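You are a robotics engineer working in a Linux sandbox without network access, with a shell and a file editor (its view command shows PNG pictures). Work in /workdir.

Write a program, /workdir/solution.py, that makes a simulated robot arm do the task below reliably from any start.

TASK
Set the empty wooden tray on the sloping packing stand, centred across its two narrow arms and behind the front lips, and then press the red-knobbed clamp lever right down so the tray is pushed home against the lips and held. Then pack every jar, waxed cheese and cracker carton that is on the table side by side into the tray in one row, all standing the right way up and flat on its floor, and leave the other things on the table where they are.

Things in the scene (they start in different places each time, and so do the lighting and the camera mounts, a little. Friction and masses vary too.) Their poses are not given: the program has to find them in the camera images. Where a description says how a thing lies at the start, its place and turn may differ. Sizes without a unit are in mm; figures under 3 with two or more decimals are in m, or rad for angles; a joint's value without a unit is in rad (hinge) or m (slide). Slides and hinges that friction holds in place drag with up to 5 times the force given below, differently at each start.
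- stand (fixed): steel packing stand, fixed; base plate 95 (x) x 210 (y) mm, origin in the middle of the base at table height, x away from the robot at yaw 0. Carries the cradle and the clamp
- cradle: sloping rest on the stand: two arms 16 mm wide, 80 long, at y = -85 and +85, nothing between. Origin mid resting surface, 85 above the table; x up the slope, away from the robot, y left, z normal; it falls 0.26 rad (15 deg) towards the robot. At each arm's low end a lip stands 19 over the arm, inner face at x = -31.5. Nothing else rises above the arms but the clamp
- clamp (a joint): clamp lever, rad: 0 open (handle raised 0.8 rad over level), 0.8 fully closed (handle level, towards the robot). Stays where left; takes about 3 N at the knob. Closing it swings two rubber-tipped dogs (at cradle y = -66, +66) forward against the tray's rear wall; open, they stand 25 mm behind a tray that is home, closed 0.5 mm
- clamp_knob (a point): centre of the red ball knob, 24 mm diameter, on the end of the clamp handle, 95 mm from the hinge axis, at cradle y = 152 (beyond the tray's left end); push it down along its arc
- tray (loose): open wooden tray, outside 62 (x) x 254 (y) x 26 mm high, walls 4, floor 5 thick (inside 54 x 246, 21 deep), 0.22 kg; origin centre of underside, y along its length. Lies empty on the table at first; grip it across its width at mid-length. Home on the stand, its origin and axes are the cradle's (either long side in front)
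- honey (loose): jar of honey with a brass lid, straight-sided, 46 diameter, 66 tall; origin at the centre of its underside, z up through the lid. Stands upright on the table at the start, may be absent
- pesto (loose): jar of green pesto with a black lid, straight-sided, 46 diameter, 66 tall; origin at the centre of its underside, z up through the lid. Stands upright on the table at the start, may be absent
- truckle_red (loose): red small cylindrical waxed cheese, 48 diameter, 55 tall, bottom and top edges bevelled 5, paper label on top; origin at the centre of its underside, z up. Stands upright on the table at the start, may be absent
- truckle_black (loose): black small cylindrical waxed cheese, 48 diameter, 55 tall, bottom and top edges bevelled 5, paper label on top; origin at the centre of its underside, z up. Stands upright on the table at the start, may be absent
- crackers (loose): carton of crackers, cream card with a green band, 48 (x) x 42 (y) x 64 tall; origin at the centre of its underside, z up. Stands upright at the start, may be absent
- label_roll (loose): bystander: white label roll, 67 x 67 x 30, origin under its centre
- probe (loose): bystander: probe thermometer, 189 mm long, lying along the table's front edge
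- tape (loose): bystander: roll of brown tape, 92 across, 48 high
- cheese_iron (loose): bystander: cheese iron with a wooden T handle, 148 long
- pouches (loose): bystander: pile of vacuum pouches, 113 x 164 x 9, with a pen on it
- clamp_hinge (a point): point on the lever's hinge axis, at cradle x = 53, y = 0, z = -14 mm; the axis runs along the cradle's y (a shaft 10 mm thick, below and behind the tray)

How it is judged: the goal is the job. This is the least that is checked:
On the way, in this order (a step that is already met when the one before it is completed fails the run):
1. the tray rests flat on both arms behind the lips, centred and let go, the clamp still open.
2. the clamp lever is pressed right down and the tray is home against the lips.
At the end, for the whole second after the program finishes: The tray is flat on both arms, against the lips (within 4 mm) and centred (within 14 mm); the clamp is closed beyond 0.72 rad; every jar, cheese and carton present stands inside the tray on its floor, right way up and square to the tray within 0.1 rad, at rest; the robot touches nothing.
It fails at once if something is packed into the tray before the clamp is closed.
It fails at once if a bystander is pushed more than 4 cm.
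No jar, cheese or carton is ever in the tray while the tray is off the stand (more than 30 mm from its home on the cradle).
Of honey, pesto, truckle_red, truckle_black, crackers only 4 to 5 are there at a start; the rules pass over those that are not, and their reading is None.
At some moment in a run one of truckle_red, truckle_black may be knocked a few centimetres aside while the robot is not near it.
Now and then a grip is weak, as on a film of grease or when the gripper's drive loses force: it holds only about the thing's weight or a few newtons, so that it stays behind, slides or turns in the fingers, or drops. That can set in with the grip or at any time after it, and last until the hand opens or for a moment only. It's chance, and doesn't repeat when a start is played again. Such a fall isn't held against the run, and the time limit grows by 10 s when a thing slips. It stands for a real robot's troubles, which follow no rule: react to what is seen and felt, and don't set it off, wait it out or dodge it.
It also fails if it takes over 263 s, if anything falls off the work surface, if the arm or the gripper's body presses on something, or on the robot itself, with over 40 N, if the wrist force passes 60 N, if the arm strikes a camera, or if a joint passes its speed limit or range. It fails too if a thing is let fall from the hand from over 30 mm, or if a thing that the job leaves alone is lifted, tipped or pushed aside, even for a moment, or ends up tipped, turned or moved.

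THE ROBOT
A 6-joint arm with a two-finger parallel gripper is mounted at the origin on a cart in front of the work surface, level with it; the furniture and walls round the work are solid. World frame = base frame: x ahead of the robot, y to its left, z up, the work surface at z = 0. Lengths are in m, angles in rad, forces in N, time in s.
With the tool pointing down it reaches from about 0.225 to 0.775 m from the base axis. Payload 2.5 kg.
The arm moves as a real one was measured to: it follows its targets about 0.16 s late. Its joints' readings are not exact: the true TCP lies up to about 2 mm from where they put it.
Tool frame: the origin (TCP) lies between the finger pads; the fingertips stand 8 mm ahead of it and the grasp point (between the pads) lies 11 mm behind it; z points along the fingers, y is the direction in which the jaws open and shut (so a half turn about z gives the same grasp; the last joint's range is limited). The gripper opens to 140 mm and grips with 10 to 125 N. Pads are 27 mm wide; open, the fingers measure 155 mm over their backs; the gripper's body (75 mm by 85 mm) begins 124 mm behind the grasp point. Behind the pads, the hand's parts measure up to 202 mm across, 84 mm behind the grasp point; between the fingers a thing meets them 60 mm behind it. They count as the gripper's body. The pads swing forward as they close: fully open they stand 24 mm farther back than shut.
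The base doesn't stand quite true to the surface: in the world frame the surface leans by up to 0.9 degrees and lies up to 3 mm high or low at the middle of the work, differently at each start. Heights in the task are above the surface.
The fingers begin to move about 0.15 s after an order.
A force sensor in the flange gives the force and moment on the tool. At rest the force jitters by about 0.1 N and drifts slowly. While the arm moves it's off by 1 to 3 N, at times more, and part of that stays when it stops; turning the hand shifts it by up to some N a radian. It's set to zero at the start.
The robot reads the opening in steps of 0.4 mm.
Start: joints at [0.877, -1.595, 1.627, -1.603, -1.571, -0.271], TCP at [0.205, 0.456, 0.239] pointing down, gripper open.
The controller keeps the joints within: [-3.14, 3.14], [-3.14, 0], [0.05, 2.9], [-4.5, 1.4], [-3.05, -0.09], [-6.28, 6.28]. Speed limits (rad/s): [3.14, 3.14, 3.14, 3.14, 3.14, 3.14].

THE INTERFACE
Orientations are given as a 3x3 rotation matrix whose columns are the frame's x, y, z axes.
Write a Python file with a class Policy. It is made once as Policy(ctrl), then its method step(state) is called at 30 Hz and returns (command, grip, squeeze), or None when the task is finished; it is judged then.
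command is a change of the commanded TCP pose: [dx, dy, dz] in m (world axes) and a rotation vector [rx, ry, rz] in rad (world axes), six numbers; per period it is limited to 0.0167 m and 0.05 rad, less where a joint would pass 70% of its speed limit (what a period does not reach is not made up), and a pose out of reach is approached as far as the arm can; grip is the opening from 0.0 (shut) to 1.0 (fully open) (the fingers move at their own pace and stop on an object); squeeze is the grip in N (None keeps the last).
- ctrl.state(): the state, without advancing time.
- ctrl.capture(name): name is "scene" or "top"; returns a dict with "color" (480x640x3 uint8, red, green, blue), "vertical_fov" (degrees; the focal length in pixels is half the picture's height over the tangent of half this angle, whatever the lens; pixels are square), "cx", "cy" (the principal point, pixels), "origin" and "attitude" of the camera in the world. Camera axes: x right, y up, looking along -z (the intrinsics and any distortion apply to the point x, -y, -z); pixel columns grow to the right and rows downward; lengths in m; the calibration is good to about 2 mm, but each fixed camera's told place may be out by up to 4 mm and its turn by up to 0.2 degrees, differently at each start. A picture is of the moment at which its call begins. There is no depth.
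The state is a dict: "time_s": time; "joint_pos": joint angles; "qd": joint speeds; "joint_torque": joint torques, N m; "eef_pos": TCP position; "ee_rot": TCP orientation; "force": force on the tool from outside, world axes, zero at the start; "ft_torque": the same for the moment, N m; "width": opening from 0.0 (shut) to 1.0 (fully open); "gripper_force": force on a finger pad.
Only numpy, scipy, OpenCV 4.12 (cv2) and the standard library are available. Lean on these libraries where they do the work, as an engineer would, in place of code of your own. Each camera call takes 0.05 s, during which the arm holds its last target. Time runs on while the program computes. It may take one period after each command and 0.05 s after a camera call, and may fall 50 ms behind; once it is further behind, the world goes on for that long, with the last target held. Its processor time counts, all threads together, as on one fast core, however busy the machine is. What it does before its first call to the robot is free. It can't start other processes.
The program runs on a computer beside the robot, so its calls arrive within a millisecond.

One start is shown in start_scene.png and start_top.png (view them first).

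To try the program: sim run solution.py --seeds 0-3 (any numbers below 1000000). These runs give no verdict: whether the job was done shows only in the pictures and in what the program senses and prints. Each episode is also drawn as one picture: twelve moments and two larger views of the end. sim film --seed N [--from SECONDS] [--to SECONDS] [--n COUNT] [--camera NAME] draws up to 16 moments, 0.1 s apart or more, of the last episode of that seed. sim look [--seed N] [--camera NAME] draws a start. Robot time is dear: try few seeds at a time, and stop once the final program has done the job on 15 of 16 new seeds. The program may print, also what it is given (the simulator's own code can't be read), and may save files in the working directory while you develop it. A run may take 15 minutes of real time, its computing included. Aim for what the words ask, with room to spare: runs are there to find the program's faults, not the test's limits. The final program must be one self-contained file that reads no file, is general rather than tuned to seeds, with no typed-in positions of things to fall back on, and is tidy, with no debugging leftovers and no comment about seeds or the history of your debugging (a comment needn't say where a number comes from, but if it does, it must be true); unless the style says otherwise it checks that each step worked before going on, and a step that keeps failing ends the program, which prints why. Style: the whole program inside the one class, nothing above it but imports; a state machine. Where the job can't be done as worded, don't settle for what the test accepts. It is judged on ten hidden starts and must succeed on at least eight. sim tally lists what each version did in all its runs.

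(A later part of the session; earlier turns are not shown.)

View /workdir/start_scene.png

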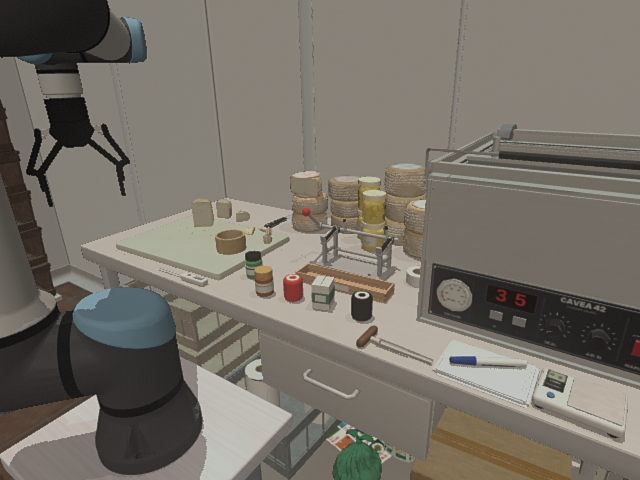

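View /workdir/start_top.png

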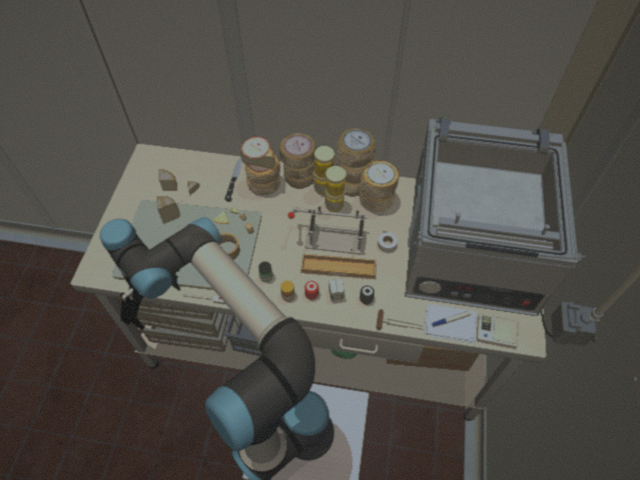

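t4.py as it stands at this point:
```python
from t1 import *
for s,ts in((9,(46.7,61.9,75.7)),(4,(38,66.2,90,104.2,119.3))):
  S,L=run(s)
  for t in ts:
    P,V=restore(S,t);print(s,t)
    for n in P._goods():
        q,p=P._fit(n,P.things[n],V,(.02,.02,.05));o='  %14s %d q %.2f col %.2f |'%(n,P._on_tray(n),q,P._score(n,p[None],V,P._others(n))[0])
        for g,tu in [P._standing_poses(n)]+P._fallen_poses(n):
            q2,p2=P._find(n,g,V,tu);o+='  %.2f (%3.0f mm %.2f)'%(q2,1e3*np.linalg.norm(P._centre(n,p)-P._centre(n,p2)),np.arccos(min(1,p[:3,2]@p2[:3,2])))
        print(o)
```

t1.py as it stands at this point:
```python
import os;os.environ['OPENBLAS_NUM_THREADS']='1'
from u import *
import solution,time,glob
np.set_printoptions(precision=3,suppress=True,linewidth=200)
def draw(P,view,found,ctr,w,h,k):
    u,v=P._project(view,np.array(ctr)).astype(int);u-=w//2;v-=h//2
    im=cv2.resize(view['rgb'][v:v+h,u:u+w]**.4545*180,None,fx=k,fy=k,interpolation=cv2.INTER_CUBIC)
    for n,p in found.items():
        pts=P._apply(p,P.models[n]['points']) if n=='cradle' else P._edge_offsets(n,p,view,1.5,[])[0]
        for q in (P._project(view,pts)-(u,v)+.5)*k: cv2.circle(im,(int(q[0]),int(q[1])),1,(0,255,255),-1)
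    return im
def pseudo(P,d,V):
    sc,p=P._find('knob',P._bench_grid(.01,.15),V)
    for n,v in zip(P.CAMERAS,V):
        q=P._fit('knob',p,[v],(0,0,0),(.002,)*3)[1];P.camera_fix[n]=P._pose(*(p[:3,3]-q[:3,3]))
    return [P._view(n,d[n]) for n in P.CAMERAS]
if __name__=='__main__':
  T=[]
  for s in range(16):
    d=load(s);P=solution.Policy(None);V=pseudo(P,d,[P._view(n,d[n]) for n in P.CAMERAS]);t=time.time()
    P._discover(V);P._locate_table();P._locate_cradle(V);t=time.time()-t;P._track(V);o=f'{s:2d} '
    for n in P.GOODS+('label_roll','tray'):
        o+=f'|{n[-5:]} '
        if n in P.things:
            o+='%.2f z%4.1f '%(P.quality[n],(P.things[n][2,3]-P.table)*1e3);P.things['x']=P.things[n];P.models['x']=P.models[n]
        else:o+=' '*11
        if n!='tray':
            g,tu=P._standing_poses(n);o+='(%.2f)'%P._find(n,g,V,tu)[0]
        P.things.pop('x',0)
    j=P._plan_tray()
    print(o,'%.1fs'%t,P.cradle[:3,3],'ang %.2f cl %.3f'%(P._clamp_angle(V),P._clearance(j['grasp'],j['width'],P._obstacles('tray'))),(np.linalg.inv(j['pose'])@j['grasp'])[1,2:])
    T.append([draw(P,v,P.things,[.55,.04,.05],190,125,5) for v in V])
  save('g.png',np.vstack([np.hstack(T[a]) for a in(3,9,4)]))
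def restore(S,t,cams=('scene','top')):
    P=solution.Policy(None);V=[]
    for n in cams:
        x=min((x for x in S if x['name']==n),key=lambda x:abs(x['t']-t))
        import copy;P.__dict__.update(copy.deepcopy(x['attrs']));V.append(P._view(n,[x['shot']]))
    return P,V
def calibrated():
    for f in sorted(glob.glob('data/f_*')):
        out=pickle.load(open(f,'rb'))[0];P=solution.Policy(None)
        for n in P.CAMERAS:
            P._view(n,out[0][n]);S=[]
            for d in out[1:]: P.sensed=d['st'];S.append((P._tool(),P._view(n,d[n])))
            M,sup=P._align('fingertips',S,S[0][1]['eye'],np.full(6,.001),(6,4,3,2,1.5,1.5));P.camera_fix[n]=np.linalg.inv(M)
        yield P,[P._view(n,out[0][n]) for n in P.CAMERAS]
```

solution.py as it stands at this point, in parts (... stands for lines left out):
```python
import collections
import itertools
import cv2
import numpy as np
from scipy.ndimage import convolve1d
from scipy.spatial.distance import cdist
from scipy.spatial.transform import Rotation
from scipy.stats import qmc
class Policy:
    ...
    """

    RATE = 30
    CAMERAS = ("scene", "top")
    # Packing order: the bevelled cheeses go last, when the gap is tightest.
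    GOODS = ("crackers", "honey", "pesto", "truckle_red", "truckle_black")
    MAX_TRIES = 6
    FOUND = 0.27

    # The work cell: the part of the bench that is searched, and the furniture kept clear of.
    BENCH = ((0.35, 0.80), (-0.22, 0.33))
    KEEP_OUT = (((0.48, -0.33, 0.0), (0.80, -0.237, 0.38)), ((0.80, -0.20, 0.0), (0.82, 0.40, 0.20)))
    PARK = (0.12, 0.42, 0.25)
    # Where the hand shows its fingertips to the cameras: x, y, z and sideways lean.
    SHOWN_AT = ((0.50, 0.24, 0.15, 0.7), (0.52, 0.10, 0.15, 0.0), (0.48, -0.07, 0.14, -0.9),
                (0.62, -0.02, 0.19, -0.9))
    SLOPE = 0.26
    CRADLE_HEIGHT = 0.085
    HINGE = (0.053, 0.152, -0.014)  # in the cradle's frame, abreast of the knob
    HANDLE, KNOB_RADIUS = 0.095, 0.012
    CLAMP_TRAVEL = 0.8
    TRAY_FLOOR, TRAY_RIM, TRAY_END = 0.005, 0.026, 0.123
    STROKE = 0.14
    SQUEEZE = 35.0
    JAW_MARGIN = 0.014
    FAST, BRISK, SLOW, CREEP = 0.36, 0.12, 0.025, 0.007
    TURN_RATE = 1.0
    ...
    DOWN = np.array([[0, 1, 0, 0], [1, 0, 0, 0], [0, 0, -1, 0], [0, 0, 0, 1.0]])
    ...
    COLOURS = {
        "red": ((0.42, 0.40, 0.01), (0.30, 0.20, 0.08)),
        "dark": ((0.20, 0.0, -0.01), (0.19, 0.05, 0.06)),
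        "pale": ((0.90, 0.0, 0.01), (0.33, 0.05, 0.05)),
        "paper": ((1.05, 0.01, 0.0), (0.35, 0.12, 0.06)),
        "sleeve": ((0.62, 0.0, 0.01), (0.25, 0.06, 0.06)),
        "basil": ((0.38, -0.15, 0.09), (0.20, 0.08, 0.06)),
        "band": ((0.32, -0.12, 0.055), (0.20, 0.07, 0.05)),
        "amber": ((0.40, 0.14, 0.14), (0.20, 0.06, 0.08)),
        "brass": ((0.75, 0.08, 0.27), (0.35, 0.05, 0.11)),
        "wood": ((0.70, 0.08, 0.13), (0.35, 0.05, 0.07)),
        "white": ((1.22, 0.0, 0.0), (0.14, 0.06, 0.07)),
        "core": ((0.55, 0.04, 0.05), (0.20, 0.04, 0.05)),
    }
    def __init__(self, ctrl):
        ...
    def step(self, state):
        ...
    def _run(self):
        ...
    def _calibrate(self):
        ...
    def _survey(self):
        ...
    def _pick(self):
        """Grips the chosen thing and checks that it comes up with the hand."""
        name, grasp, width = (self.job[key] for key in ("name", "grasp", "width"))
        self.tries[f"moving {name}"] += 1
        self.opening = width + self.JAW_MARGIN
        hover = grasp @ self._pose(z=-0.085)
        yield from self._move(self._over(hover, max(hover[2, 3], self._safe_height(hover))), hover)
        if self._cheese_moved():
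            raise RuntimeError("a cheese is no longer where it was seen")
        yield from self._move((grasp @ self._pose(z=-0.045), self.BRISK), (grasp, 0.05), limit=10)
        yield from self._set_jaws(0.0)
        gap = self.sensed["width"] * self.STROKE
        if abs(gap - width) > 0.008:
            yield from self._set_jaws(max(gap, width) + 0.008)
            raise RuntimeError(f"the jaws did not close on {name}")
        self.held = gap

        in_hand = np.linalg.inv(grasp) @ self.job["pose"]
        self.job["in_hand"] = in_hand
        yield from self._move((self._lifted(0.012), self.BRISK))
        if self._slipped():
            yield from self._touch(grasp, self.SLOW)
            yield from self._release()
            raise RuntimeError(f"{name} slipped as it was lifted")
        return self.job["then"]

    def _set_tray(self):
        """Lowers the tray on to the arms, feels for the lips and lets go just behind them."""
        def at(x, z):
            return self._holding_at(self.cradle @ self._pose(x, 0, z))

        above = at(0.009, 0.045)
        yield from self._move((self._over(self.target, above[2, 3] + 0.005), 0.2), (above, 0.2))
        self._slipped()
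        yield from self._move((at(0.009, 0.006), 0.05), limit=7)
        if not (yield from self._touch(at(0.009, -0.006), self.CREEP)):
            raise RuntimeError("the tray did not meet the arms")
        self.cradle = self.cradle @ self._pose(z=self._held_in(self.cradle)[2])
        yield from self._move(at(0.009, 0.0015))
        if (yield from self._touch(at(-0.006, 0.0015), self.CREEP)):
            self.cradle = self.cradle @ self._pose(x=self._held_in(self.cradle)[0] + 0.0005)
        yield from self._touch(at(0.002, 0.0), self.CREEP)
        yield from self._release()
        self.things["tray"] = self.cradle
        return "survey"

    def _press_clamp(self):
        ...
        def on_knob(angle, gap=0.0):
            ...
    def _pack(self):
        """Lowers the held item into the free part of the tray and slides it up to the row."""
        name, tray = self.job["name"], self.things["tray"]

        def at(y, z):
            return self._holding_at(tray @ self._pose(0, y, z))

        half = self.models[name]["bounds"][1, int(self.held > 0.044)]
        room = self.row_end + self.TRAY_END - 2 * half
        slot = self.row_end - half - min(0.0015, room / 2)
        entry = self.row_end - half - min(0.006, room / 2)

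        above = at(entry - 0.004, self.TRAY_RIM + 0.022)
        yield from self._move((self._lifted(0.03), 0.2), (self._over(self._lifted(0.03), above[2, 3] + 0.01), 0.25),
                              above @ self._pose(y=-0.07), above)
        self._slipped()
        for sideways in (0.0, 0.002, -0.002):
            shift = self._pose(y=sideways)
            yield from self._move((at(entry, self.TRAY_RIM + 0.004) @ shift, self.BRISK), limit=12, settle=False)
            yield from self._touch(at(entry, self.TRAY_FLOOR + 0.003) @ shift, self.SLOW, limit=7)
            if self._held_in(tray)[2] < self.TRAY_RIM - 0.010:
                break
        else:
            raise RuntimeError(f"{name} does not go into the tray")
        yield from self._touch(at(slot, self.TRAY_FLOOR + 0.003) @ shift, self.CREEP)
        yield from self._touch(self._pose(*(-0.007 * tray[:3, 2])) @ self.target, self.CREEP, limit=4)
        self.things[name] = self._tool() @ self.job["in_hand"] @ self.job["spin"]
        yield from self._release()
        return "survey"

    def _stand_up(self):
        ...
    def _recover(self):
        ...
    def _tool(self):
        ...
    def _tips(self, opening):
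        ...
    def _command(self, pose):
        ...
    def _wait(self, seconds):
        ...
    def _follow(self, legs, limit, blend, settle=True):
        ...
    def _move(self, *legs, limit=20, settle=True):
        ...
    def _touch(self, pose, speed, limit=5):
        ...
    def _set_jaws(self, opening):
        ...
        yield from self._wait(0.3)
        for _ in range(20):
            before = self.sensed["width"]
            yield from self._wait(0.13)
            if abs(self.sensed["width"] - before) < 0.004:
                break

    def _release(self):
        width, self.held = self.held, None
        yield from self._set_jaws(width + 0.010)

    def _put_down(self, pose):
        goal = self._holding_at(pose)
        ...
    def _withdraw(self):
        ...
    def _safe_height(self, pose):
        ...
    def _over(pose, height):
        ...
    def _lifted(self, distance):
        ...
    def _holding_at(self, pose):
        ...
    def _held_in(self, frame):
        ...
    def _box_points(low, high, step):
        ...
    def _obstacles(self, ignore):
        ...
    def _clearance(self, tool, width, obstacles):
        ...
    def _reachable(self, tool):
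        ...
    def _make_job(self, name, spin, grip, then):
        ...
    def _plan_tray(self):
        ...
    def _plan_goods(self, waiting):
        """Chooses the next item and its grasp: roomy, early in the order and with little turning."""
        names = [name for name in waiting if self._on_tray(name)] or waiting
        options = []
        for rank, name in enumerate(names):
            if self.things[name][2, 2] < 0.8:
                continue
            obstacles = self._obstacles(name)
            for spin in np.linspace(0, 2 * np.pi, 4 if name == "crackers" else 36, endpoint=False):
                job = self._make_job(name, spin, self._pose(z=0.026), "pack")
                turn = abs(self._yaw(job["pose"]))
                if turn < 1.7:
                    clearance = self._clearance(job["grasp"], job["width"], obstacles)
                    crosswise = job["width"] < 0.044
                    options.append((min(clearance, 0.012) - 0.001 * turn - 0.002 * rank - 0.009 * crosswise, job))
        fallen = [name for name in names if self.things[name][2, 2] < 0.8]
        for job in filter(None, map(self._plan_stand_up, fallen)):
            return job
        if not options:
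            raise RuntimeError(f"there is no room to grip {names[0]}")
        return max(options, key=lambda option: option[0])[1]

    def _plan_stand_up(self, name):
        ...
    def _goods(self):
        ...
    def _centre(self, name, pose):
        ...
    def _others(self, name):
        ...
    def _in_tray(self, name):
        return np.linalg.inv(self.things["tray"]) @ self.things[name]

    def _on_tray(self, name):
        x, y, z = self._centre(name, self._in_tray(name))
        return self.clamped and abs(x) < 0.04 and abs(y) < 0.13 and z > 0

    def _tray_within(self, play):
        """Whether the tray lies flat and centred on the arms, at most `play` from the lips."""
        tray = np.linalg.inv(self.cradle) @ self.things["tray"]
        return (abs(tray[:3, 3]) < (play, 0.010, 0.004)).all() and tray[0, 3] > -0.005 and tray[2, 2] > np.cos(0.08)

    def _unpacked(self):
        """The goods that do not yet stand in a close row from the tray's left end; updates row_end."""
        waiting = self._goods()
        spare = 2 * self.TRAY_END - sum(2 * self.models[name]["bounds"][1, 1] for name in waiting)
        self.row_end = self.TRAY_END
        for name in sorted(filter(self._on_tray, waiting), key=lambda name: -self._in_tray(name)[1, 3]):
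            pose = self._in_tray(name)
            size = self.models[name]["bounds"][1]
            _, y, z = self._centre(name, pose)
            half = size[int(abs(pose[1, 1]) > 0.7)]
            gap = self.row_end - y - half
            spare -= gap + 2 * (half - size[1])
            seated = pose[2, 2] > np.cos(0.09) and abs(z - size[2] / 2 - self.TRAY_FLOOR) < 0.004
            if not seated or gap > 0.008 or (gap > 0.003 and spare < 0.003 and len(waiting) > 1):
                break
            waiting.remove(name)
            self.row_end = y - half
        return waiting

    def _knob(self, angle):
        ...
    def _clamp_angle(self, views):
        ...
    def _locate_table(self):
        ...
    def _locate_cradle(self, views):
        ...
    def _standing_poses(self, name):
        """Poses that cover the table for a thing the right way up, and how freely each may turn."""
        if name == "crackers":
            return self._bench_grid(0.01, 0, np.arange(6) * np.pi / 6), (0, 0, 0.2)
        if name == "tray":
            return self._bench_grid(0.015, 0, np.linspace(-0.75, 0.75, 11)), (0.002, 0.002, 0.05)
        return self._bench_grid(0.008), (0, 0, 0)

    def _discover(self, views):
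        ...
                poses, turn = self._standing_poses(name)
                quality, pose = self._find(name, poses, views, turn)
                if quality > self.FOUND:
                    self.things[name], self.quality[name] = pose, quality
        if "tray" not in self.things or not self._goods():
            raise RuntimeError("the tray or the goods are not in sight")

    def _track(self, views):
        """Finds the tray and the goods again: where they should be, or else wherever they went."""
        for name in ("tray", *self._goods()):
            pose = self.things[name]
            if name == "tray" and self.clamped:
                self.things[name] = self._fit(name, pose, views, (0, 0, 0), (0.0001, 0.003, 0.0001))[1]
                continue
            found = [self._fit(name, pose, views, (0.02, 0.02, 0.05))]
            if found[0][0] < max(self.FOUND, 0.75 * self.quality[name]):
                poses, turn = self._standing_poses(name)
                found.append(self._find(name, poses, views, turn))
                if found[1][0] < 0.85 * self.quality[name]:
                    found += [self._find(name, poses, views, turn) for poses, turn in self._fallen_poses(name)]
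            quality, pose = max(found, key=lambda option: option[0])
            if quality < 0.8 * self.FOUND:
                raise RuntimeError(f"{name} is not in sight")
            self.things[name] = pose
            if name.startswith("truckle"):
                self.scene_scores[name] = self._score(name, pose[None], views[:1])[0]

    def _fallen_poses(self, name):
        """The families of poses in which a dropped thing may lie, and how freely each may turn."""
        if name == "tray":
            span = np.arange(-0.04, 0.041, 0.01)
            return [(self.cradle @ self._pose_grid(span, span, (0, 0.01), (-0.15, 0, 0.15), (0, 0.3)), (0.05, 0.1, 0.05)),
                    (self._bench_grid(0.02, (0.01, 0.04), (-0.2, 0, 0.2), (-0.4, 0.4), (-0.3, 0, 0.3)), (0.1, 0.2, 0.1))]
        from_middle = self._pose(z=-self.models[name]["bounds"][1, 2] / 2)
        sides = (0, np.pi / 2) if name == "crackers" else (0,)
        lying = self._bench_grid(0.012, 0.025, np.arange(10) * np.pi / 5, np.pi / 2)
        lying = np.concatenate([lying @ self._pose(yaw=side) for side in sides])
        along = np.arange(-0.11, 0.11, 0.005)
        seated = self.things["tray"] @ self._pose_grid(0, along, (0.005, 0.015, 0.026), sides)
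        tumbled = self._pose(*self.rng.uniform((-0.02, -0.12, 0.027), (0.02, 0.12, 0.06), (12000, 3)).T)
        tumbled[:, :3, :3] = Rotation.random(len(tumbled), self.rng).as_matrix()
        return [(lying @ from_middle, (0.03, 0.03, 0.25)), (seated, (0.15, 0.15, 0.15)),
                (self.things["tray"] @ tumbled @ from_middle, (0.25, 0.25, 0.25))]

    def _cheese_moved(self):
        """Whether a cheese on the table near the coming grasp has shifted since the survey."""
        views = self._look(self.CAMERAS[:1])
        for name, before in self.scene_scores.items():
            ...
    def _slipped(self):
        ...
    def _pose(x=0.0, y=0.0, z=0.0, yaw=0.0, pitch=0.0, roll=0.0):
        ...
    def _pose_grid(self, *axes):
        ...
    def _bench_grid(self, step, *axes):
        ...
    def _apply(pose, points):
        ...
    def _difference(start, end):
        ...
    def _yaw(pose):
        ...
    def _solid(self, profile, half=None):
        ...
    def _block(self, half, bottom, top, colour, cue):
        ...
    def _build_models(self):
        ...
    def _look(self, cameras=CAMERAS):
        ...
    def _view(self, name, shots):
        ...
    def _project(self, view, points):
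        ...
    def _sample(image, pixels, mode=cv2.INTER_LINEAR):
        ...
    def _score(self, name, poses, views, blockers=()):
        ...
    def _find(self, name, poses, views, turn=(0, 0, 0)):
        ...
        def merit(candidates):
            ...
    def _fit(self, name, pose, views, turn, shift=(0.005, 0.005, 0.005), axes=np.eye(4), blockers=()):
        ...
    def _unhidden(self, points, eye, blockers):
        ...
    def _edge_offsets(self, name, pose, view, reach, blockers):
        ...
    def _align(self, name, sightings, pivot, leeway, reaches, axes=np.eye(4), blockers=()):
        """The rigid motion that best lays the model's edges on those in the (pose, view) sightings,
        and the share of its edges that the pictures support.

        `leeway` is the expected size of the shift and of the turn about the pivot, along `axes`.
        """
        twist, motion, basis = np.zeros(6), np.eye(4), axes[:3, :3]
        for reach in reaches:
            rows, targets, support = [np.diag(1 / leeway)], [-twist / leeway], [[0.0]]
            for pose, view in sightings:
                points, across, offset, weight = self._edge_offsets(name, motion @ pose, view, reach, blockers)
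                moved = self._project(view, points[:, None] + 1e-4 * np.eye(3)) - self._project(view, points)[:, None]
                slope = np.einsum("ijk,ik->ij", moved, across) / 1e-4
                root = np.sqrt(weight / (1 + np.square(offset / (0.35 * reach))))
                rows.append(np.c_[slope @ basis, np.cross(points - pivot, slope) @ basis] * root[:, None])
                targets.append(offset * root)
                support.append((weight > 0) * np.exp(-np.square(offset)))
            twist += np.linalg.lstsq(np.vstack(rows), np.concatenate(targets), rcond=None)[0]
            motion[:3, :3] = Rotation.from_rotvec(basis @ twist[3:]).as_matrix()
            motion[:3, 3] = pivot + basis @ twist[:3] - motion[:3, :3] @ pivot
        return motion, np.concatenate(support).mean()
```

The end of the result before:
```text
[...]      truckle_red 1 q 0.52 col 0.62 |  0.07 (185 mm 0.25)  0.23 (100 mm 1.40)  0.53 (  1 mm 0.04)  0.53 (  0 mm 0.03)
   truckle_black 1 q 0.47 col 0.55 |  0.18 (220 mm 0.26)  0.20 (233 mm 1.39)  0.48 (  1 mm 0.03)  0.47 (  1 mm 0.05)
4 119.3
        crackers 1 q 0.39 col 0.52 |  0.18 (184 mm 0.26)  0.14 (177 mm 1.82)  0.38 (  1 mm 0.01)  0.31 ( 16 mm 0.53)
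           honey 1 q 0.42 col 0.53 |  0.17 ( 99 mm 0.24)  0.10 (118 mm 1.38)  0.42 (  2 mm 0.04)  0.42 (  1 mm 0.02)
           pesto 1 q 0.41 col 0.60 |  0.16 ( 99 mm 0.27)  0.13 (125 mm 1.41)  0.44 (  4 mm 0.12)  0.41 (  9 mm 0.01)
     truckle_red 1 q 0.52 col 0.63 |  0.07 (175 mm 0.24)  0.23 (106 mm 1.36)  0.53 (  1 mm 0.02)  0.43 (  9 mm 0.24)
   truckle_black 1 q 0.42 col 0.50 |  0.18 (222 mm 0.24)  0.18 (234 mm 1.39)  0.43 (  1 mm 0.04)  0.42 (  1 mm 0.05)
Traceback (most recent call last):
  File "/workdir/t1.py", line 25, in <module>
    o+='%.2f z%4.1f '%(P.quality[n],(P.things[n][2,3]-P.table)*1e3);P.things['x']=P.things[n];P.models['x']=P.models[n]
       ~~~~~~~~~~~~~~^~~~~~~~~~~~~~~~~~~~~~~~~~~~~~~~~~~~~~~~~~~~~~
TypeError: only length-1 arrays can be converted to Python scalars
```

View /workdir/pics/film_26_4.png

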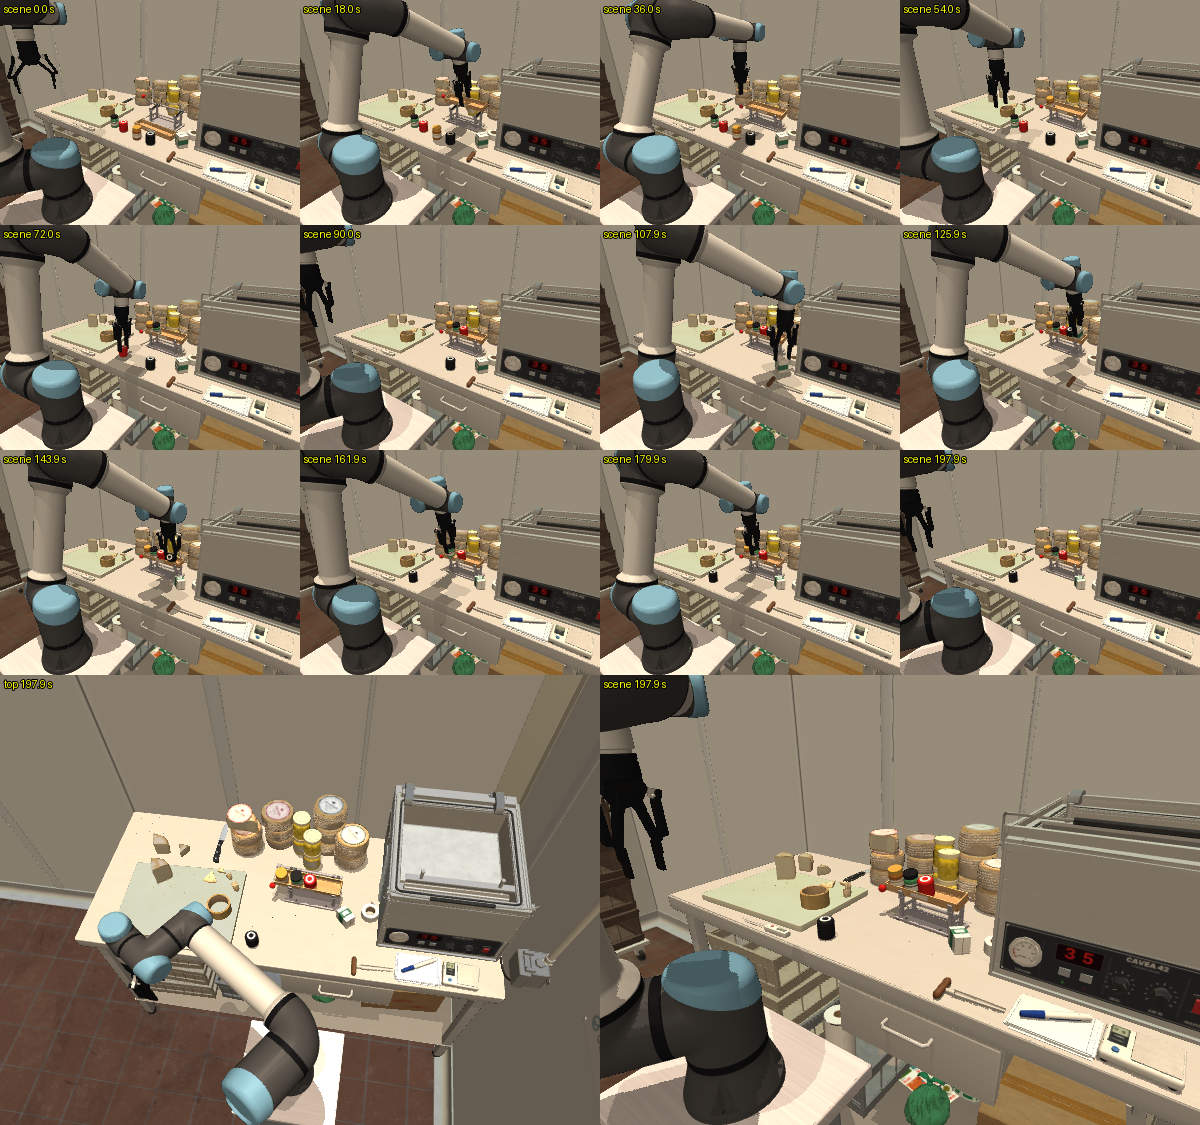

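```bash
cd /workdir; cat > ed.py <<'E'
t=open('solution.py').read()
def rep(a,b):
    global t
    assert t.count(a)==1,(a,t.count(a));t=t.replace(a,b);open('solution.py','w').write(t)
def cut(a,b,new):
    global t
    i=t.index(a);j=t.index(b,i);t=t[:i]+new+t[j:];open('solution.py','w').write(t)
E
python3 - <<'E'
from ed import *
rep("support.append((weight > 0) * np.exp(-np.square(offset)))","support.append(np.minimum(3 * weight, 1) * np.exp(-np.square(offset / 0.75)))")
cut("    def _track","    def _fallen_poses",'''    def _track(self, views):
        """Finds the tray and the goods again: where they should be, or else wherever they went."""
        missing = []
        for name in ("tray", *self._goods()):
            pose = self.things[name]
            if name == "tray" and self.clamped:
                self.things[name] = self._fit(name, pose, views, (0, 0, 0), (0, 0.003, 0), pose)[1]
                continue
            quality, self.things[name] = self._fit_at_rest(name, pose, views)
            if quality < 0.7 * self.quality[name]:
                missing.append(name)
        for name in missing:
            found = [self._fit_at_rest(name, self.things[name], views)]
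            for poses, turn in [self._standing_poses(name), *self._fallen_poses(name)]:
                found.append(self._fit_at_rest(name, self._find(name, poses, views, turn)[1], views))
                if found[-1][0] > 0.85 * self.quality[name]:
                    break
            quality, pose = max(found, key=lambda option: option[0])
            if quality < 0.5 * self.quality[name]:
                raise RuntimeError(f"{name} is not in sight")
            self.things[name] = pose
        self.scene_scores = {name: self._score(name, self.things[name][None], views[:1])[0]
                             for name in self._goods() if name.startswith("truckle") and not self._on_tray(name)}

    def _fit_at_rest(self, name, pose, views):
        """Fits a thing, squarely on its support if it nearly stands so; any other pose counts for less."""
        quality, pose = self._fit(name, pose, views, (0.02, 0.02, 0.05))
        shelf = self.cradle if name == "tray" else self.things["tray"] @ self._pose(z=self.TRAY_FLOOR)
        for support in (self.table, shelf):
            on = np.linalg.solve(support, pose)
            if on[2, 2] > np.cos(0.05 if name == "tray" else 0.13) and abs(on[2, 3]) < 0.005:
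                square = support @ self._pose(*on[:3, 3], self._yaw(on))
                return self._fit(name, square, views, (0, 0, 0.05), axes=support)
        return 0.88 * quality, pose

''')
rep('''        seated = self.things["tray"] @ self._pose_grid(0, along, (0.005, 0.015, 0.026), sides)''','''        seated = self.things["tray"] @ self._pose_grid(0, along, self.TRAY_FLOOR, sides)
        perched = self.things["tray"] @ self._pose_grid(0, along, (0.015, self.TRAY_RIM), sides)''')
rep('''        return [(lying @ from_middle, (0.03, 0.03, 0.25)), (seated, (0.15, 0.15, 0.15)),''','''        return [(seated, (0, 0, 0)), (lying @ from_middle, (0.03, 0.03, 0.25)), (perched, (0.15, 0.15, 0.15)),''')
rep("(0.002, 0.002, 0.05)","(0, 0, 0.05)")
cut("        yield from self._set_jaws(0.0)\n","        yield from self._move((self._lifted(0.012)",'''        for _ in range(2):
            yield from self._set_jaws(0.0)
            gap = self.sensed["width"] * self.STROKE
            if abs(gap - width) < 0.009 and self._grip_is_firm():
                break
            yield from self._set_jaws(width + self.JAW_MARGIN)
        else:
            raise RuntimeError(f"the jaws get no firm hold of {name}")
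        self.held = gap
        self.job["in_hand"] = np.linalg.inv(grasp) @ self.job["pose"]

''')
rep("        if self._slipped():\n            yield from self._touch(grasp","        if not self._grip_is_firm() or self._slipped():\n            yield from self._touch(grasp")
rep("    def _release(self):",'''    def _grip_is_firm(self):
        return self.sensed["gripper_force"] > self.SQUEEZE / 2

    def _release(self):''')
cut("        above = at(entry - 0.004","        self._slipped()",'''        above = at(entry - 0.004, self.TRAY_RIM + 0.022)
        forward = self._pose(y=-0.065)
        if self._on_tray(name):
            way_out = [(self._lifted(0.045), self.BRISK), (self._lifted(0.045) @ forward, self.BRISK)]
        else:
            way_out = [(self._over(self.target, above[2, 3]), 0.28)]
        yield from self._move(*way_out, above @ forward, (above, 0.25))
''')
rep('''        names = [name for name in waiting if self._on_tray(name)] or waiting''','''        names = self._along_tray(waiting)[:1] or waiting''')
rep('''sorted(filter(self._on_tray, waiting), key=lambda name: -self._in_tray(name)[1, 3]):''','''self._along_tray(waiting):''')
rep("    def _tray_within",'''    def _along_tray(self, names):
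        """Those of the named goods that are on the tray, from left to right."""
        return sorted(filter(self._on_tray, names), key=lambda name: -self._centre(name, self._in_tray(name))[1])

    def _tray_within''')
E
sed -i 's/(P.things\[n\]\[2,3\]-P.table)/np.linalg.solve(P.table,P.things[n])[2,3]/' t1.py; sed -i 's/FOUND = 0.27/FOUND = 0.23/' solution.py; python3 t4.py | grep -v " 0 q"; python3 t1.py
```

```text
9 46.7
9 61.9
        crackers 1 q 0.40 col 0.57 |  0.09 (202 mm 0.26)  0.39 (  1 mm 0.02)  0.11 (267 mm 1.69)  0.29 (  9 mm 0.35)  0.35 (  8 mm 0.18)
9 75.7
        crackers 1 q 0.36 col 0.51 |  0.10 (202 mm 0.25)  0.37 (  1 mm 0.02)  0.15 (259 mm 1.80)  0.33 ( 14 mm 0.52)  0.33 ( 18 mm 0.45)
           honey 1 q 0.37 col 0.56 |  0.10 ( 94 mm 0.27)  0.38 (  2 mm 0.01)  0.08 (138 mm 1.29)  0.38 (  2 mm 0.02)  0.37 (  1 mm 0.01)
4 38
4 66.2
           honey 1 q 0.38 col 0.55 |  0.11 (100 mm 0.26)  0.38 (  0 mm 0.01)  0.08 (156 mm 1.29)  0.38 (  2 mm 0.05)  0.38 (  0 mm 0.02)
           pesto 1 q 0.39 col 0.70 |  0.10 (101 mm 0.27)  0.39 (  0 mm 0.00)  0.08 (117 mm 1.44)  0.38 (  3 mm 0.16)  0.39 (  2 mm 0.01)
4 90
           honey 1 q 0.36 col 0.54 |  0.12 ( 98 mm 0.25)  0.37 (  0 mm 0.02)  0.07 (194 mm 1.35)  0.35 (  3 mm 0.12)  0.37 (  3 mm 0.10)
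           pesto 1 q 0.33 col 0.65 |  0.13 ( 99 mm 0.26)  0.35 (  5 mm 0.01)  0.09 (125 mm 1.41)  0.32 (  4 mm 0.15)  0.35 (  4 mm 0.02)
     truckle_red 1 q 0.49 col 0.63 |  0.05 (182 mm 0.26)  0.49 (  1 mm 0.01)  0.17 (103 mm 1.36)  0.50 (  1 mm 0.05)  0.32 (  4 mm 2.49)
4 104.2
           honey 1 q 0.37 col 0.53 |  0.12 ( 96 mm 0.25)  0.37 (  1 mm 0.02)  0.04 (209 mm 1.29)  0.36 (  2 mm 0.07)  0.37 (  1 mm 0.02)
           pesto 1 q 0.32 col 0.60 |  0.10 (104 mm 0.26)  0.36 (  5 mm 0.01)  0.09 (123 mm 1.50)  0.34 (  8 mm 0.19)  0.36 (  4 mm 0.02)
     truckle_red 1 q 0.48 col 0.62 |  0.05 (175 mm 0.25)  0.47 (  0 mm 0.02)  0.18 (108 mm 1.31)  0.49 (  1 mm 0.04)  0.48 (  1 mm 0.03)
   truckle_black 1 q 0.43 col 0.55 |  0.12 (223 mm 0.26)  0.43 (  0 mm 0.01)  0.19 (224 mm 1.44)  0.43 (  1 mm 0.03)  0.44 (  1 mm 0.04)
4 119.3
        crackers 1 q 0.36 col 0.52 |  0.13 (180 mm 0.26)  0.34 (  1 mm 0.01)  0.08 (175 mm 1.31)  0.30 ( 10 mm 0.22)  0.23 ( 17 mm 0.23)
           honey 1 q 0.37 col 0.53 |  0.12 ( 96 mm 0.24)  0.37 (  1 mm 0.03)  0.07 (119 mm 1.39)  0.35 (  3 mm 0.11)  0.37 (  1 mm 0.03)
           pesto 1 q 0.32 col 0.60 |  0.10 (104 mm 0.27)  0.34 (  3 mm 0.00)  0.06 (174 mm 1.60)  0.34 (  7 mm 0.18)  0.34 (  9 mm 0.07)
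     truckle_red 1 q 0.48 col 0.63 |  0.05 (173 mm 0.24)  0.47 (  1 mm 0.04)  0.20 (106 mm 1.34)  0.37 (  8 mm 0.26)  0.40 (  9 mm 2.69)
   truckle_black 1 q 0.38 col 0.50 |  0.12 (224 mm 0.24)  0.39 (  0 mm 0.02)  0.19 (226 mm 1.45)  0.38 (  2 mm 0.04)  0.40 (  1 mm 0.05)
 0 |ckers 0.49 z-0.9 (0.13)|honey 0.36 z 1.0 (0.09)|pesto 0.41 z 0.6 (0.06)|e_red 0.56 z 0.3 (0.09)|black 0.56 z 0.2 (0.13)|_roll 0.46 z 0.4 (0.13)|tray 0.61 z-0.6  2.2s [0.671 0.069 0.089] ang 0.05 cl 0.010 [0. 0.]
 1 |ckers 0.45 z-0.9 (0.20)|honey 0.34 z 0.1 (0.10)|pesto 0.43 z-0.0 (0.06)|e_red 0.61 z 0.0 (0.05)|black 0.60 z-0.2 (0.13)|_roll 0.38 z-0.7 (0.15)|tray 0.67 z 0.4  2.4s [0.695 0.051 0.082] ang 0.08 cl 0.034 [0. 0.]
 2 |ckers 0.44 z-1.1 (0.12)|honey 0.41 z 1.0 (0.10)|pesto            (0.10)|e_red 0.63 z 0.1 (0.06)|black 0.61 z-0.2 (0.13)|_roll 0.60 z 0.3 (0.20)|tray 0.58 z-0.6  2.3s [0.672 0.106 0.083] ang 0.11 cl 0.029 [0. 0.]
 3 |ckers 0.52 z-0.1 (0.23)|honey 0.43 z 0.5 (0.09)|pesto 0.33 z 0.3 (0.08)|e_red 0.62 z-0.4 (0.05)|black 0.59 z-0.6 (0.12)|_roll 0.45 z-0.4 (0.13)|tray 0.63 z 1.0  2.3s [0.67  0.022 0.086] ang 0.07 cl 0.045 [-0. -0.]
 4 |ckers 0.37 z 0.5 (0.14)|honey 0.33 z-2.0 (0.10)|pesto 0.38 z-0.7 (0.06)|e_red 0.46 z-0.1 (0.05)|black 0.44 z 0.4 (0.13)|_roll 0.30 z 0.2 (0.07)|tray 0.57 z 0.0  2.3s [0.666 0.018 0.09 ] ang 0.09 cl 0.028 [ 0. -0.]
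 5 |ckers 0.38 z-1.1 (0.22)|honey 0.29 z 0.1 (0.09)|pesto 0.38 z-1.5 (0.07)|e_red 0.53 z 0.1 (0.07)|black 0.53 z 0.1 (0.15)|_roll 0.26 z-0.4 (0.06)|tray 0.55 z 0.1  2.4s [0.667 0.04  0.086] ang 0.09 cl 0.030 [-0.  0.]
 6 |ckers 0.50 z 0.3 (0.13)|honey 0.41 z 1.2 (0.09)|pesto            (0.07)|e_red 0.57 z-0.1 (0.05)|black 0.54 z 0.5 (0.12)|_roll 0.31 z-0.2 (0.08)|tray 0.61 z-0.5  2.3s [ 0.684 -0.003  0.088] ang 0.10 cl 0.034 [0. 0.]
 7 |ckers 0.41 z-1.6 (0.16)|honey 0.39 z 0.7 (0.10)|pesto 0.36 z-0.6 (0.09)|e_red 0.54 z 0.2 (0.12)|black 0.57 z-0.2 (0.15)|_roll 0.36 z 0.3 (0.14)|tray 0.47 z-0.6  2.4s [0.692 0.04  0.083] ang 0.07 cl 0.007 [0. 0.]
 8 |ckers 0.43 z-0.2 (0.21)|honey            (0.10)|pesto 0.39 z-1.4 (0.06)|e_red 0.56 z 0.4 (0.08)|black 0.53 z-0.0 (0.15)|_roll 0.41 z 0.1 (0.11)|tray 0.48 z 0.4  2.4s [0.658 0.01  0.089] ang 0.12 cl 0.048 [0. 0.]
 9 |ckers 0.36 z-1.3 (0.15)|honey 0.38 z 1.9 (0.11)|pesto 0.43 z 0.1 (0.09)|e_red 0.57 z 0.2 (0.14)|black 0.54 z 0.0 (0.15)|_roll 0.30 z 0.1 (0.14)|tray 0.61 z-0.9  2.5s [0.687 0.041 0.087] ang 0.12 cl 0.010 [-0.  0.]
10 |ckers 0.49 z-0.4 (0.16)|honey 0.39 z 0.7 (0.08)|pesto            (0.07)|e_red 0.55 z 0.3 (0.04)|black 0.39 z 0.7 (0.14)|_roll 0.65 z-0.7 (0.12)|tray 0.68 z 0.3  2.4s [0.662 0.058 0.09 ] ang 0.04 cl 0.032 [-0. -0.]
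11 |ckers            (0.12)|honey 0.41 z 0.3 (0.13)|pesto 0.41 z-0.1 (0.08)|e_red 0.47 z-0.4 (0.08)|black 0.60 z-0.7 (0.09)|_roll 0.35 z 0.1 (0.13)|tray 0.66 z 0.1  2.4s [ 0.667 -0.006  0.085] ang 0.09 cl 0.018 [ 0. -0.]
12 |ckers 0.45 z-0.6 (0.16)|honey 0.36 z-0.6 (0.10)|pesto            (0.07)|e_red 0.59 z-0.3 (0.04)|black 0.55 z-0.4 (0.11)|_roll 0.35 z 0.3 (0.12)|tray 0.53 z 0.6  2.3s [0.689 0.049 0.087] ang 0.03 cl 0.042 [-0. -0.]
13 |ckers 0.47 z-0.8 (0.21)|honey 0.44 z-0.5 (0.11)|pesto 0.44 z 0.2 (0.07)|e_red 0.62 z-0.8 (0.13)|black 0.59 z-0.1 (0.15)|_roll 0.31 z-0.3 (0.13)|tray 0.69 z 0.1  2.4s [ 0.671 -0.004  0.086] ang 0.10 cl 0.009 [-0.  0.]
14 |ckers 0.47 z-0.9 (0.17)|honey            (0.08)|pesto 0.38 z-0.6 (0.07)|e_red 0.55 z-0.1 (0.08)|black 0.51 z 0.5 (0.06)|_roll 0.39 z 0.2 (0.12)|tray 0.66 z 0.7  2.4s [0.683 0.098 0.088] ang 0.04 cl 0.044 [ 0. -0.]
15 |ckers 0.34 z-0.8 (0.16)|honey 0.44 z 1.2 (0.09)|pesto 0.40 z-3.4 (0.08)|e_red 0.54 z-0.4 (0.09)|black 0.52 z 0.0 (0.14)|_roll 0.32 z-0.2 (0.07)|tray 0.59 z 0.3  2.2s [0.673 0.037 0.081] ang 0.00 cl 0.018 [0. 0.]
```

```bash
cd /workdir; python3 - <<'E'
from t1 import *
import collections
A=collections.defaultdict(list);O=collections.defaultdict(list)
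def allv():
    yield from calibrated()
    for s in (0,2,3,5,6,7,8,10,11,13,14):
        d=load(s);P=solution.Policy(None);yield P,pseudo(P,d,[P._view(n,d[n]) for n in P.CAMERAS])
for P,V in allv():
    P._discover(V);P._locate_table()
    for n in ('honey','pesto','crackers','truckle_red'):
        if n not in P.things: continue
        p=P.things[n];v=V[0];e=v['eye']-p[:3,3];e[2]=0;e/=np.linalg.norm(e);l=np.cross([0,0,1],e)
        zz,yy=np.mgrid[.085:-.02:-.0002,-.035:.035:.0002]
        W=p[:3,3]+yy[...,None]*l+zz[...,None]*np.array([0,0,1.])+.023*e
        A[n].append(P._sample(v['rgb'],P._project(v,W),cv2.INTER_CUBIC))
        pts,a,o,w=P._edge_offsets(n,p,v,1.5,P._others(n));q=P._apply(np.linalg.inv(p),pts)
        for qq,pp,aa,oo,ww in zip(q,pts,a,o,w):
            if abs(aa[1])>.8: O[(n,'ring',round(qq[2]*1e3),'front' if (pp-p[:3,3])@e>0 else 'back')].append((-oo*aa[1]*2.6,ww))
            elif abs(aa[0])>.97: O[(n,'side',int(qq[2]*100)*10,'')].append((oo*2.4,ww))
for k in sorted(O):
    x=np.array(O[k]);print(k,'%.1f w %.2f'%(np.median(x[:,0]),x[:,1].mean()))
im=np.ascontiguousarray(np.hstack([np.clip(np.mean(A[n],0),0,9)**.4545*200 for n in A]))
for z in range(0,71,10): cv2.line(im,(0,(85-z)*5),(2000,(85-z)*5),(0,200,255));cv2.putText(im,str(z),(0,(85-z)*5),0,.5,(0,0,255))
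save('g.png',im)
E
```

View /workdir/g.png

```text
('crackers', 'ring', 0, 'back') -2.2 w 1.00
('crackers', 'ring', 0, 'front') 0.6 w 0.92
('crackers', 'ring', 19, 'back') 0.1 w 1.00
('crackers', 'ring', 19, 'front') -1.0 w 1.00
('crackers', 'ring', 45, 'back') -0.7 w 1.00
('crackers', 'ring', 45, 'front') -0.6 w 1.00
('crackers', 'ring', 64, 'back') 0.3 w 0.99
('crackers', 'ring', 64, 'front') 0.3 w 1.00
('crackers', 'side', 0, '') 0.3 w 0.93
('crackers', 'side', 10, '') 0.0 w 0.90
('crackers', 'side', 20, '') 0.6 w 0.78
('crackers', 'side', 30, '') 0.6 w 0.79
('crackers', 'side', 40, '') 0.3 w 0.89
('crackers', 'side', 50, '') -0.3 w 0.85
('crackers', 'side', 60, '') 0.0 w 0.90
('honey', 'ring', 0, 'front') -1.2 w 0.90
('honey', 'ring', 1, 'front') -1.6 w 1.00
('honey', 'ring', 2, 'front') -1.4 w 0.89
('honey', 'ring', 3, 'front') -0.8 w 1.00
('honey', 'ring', 9, 'front') 2.3 w 0.99
('honey', 'ring', 35, 'front') 0.9 w 1.00
('honey', 'ring', 53, 'front') -1.2 w 0.48
('honey', 'ring', 66, 'back') -0.6 w 0.99
('honey', 'ring', 66, 'front') -0.8 w 1.00
('honey', 'side', 0, '') 0.3 w 1.00
('honey', 'side', 10, '') 0.3 w 0.99
('honey', 'side', 20, '') 0.3 w 0.96
('honey', 'side', 30, '') -0.3 w 0.98
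('honey', 'side', 40, '') -0.3 w 0.92
('honey', 'side', 50, '') -0.3 w 0.90
('honey', 'side', 60, '') -0.6 w 0.98
('pesto', 'ring', 0, 'front') -1.2 w 0.90
('pesto', 'ring', 1, 'front') -1.1 w 1.00
('pesto', 'ring', 2, 'front') -0.5 w 1.00
('pesto', 'ring', 3, 'front') -1.0 w 0.92
('pesto', 'ring', 9, 'front') 2.3 w 0.87
('pesto', 'ring', 35, 'front') 0.9 w 1.00
('pesto', 'ring', 53, 'front') -1.1 w 0.96
('pesto', 'ring', 66, 'back') -0.6 w 0.95
('pesto', 'ring', 66, 'front') -0.3 w 0.03
('pesto', 'side', 0, '') 0.3 w 0.98
('pesto', 'side', 10, '') 0.6 w 1.00
('pesto', 'side', 20, '') 0.3 w 0.97
('pesto', 'side', 30, '') 0.0 w 0.99
('pesto', 'side', 40, '') 0.0 w 0.99
('pesto', 'side', 50, '') -0.3 w 0.98
('pesto', 'side', 60, '') 0.0 w 0.99
('truckle_red', 'ring', 0, 'front') -1.1 w 0.89
('truckle_red', 'ring', 1, 'front') -1.4 w 0.96
('truckle_red', 'ring', 4, 'front') -1.1 w 0.91
('truckle_red', 'ring', 5, 'front') -1.1 w 1.00
('truckle_red', 'ring', 50, 'back') -0.1 w 1.00
('truckle_red', 'ring', 51, 'back') 0.0 w 1.00
('truckle_red', 'ring', 54, 'back') 0.5 w 1.00
('truckle_red', 'ring', 55, 'back') 0.0 w 0.99
('truckle_red', 'ring', 55, 'front') 0.6 w 1.00
('truckle_red', 'side', 0, '') 0.0 w 0.99
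('truckle_red', 'side', 10, '') 0.0 w 1.00
('truckle_red', 'side', 20, '') -0.1 w 0.98
('truckle_red', 'side', 30, '') 0.0 w 0.94
('truckle_red', 'side', 40, '') 0.0 w 0.98
('truckle_red', 'side', 50, '') -0.3 w 0.99
```

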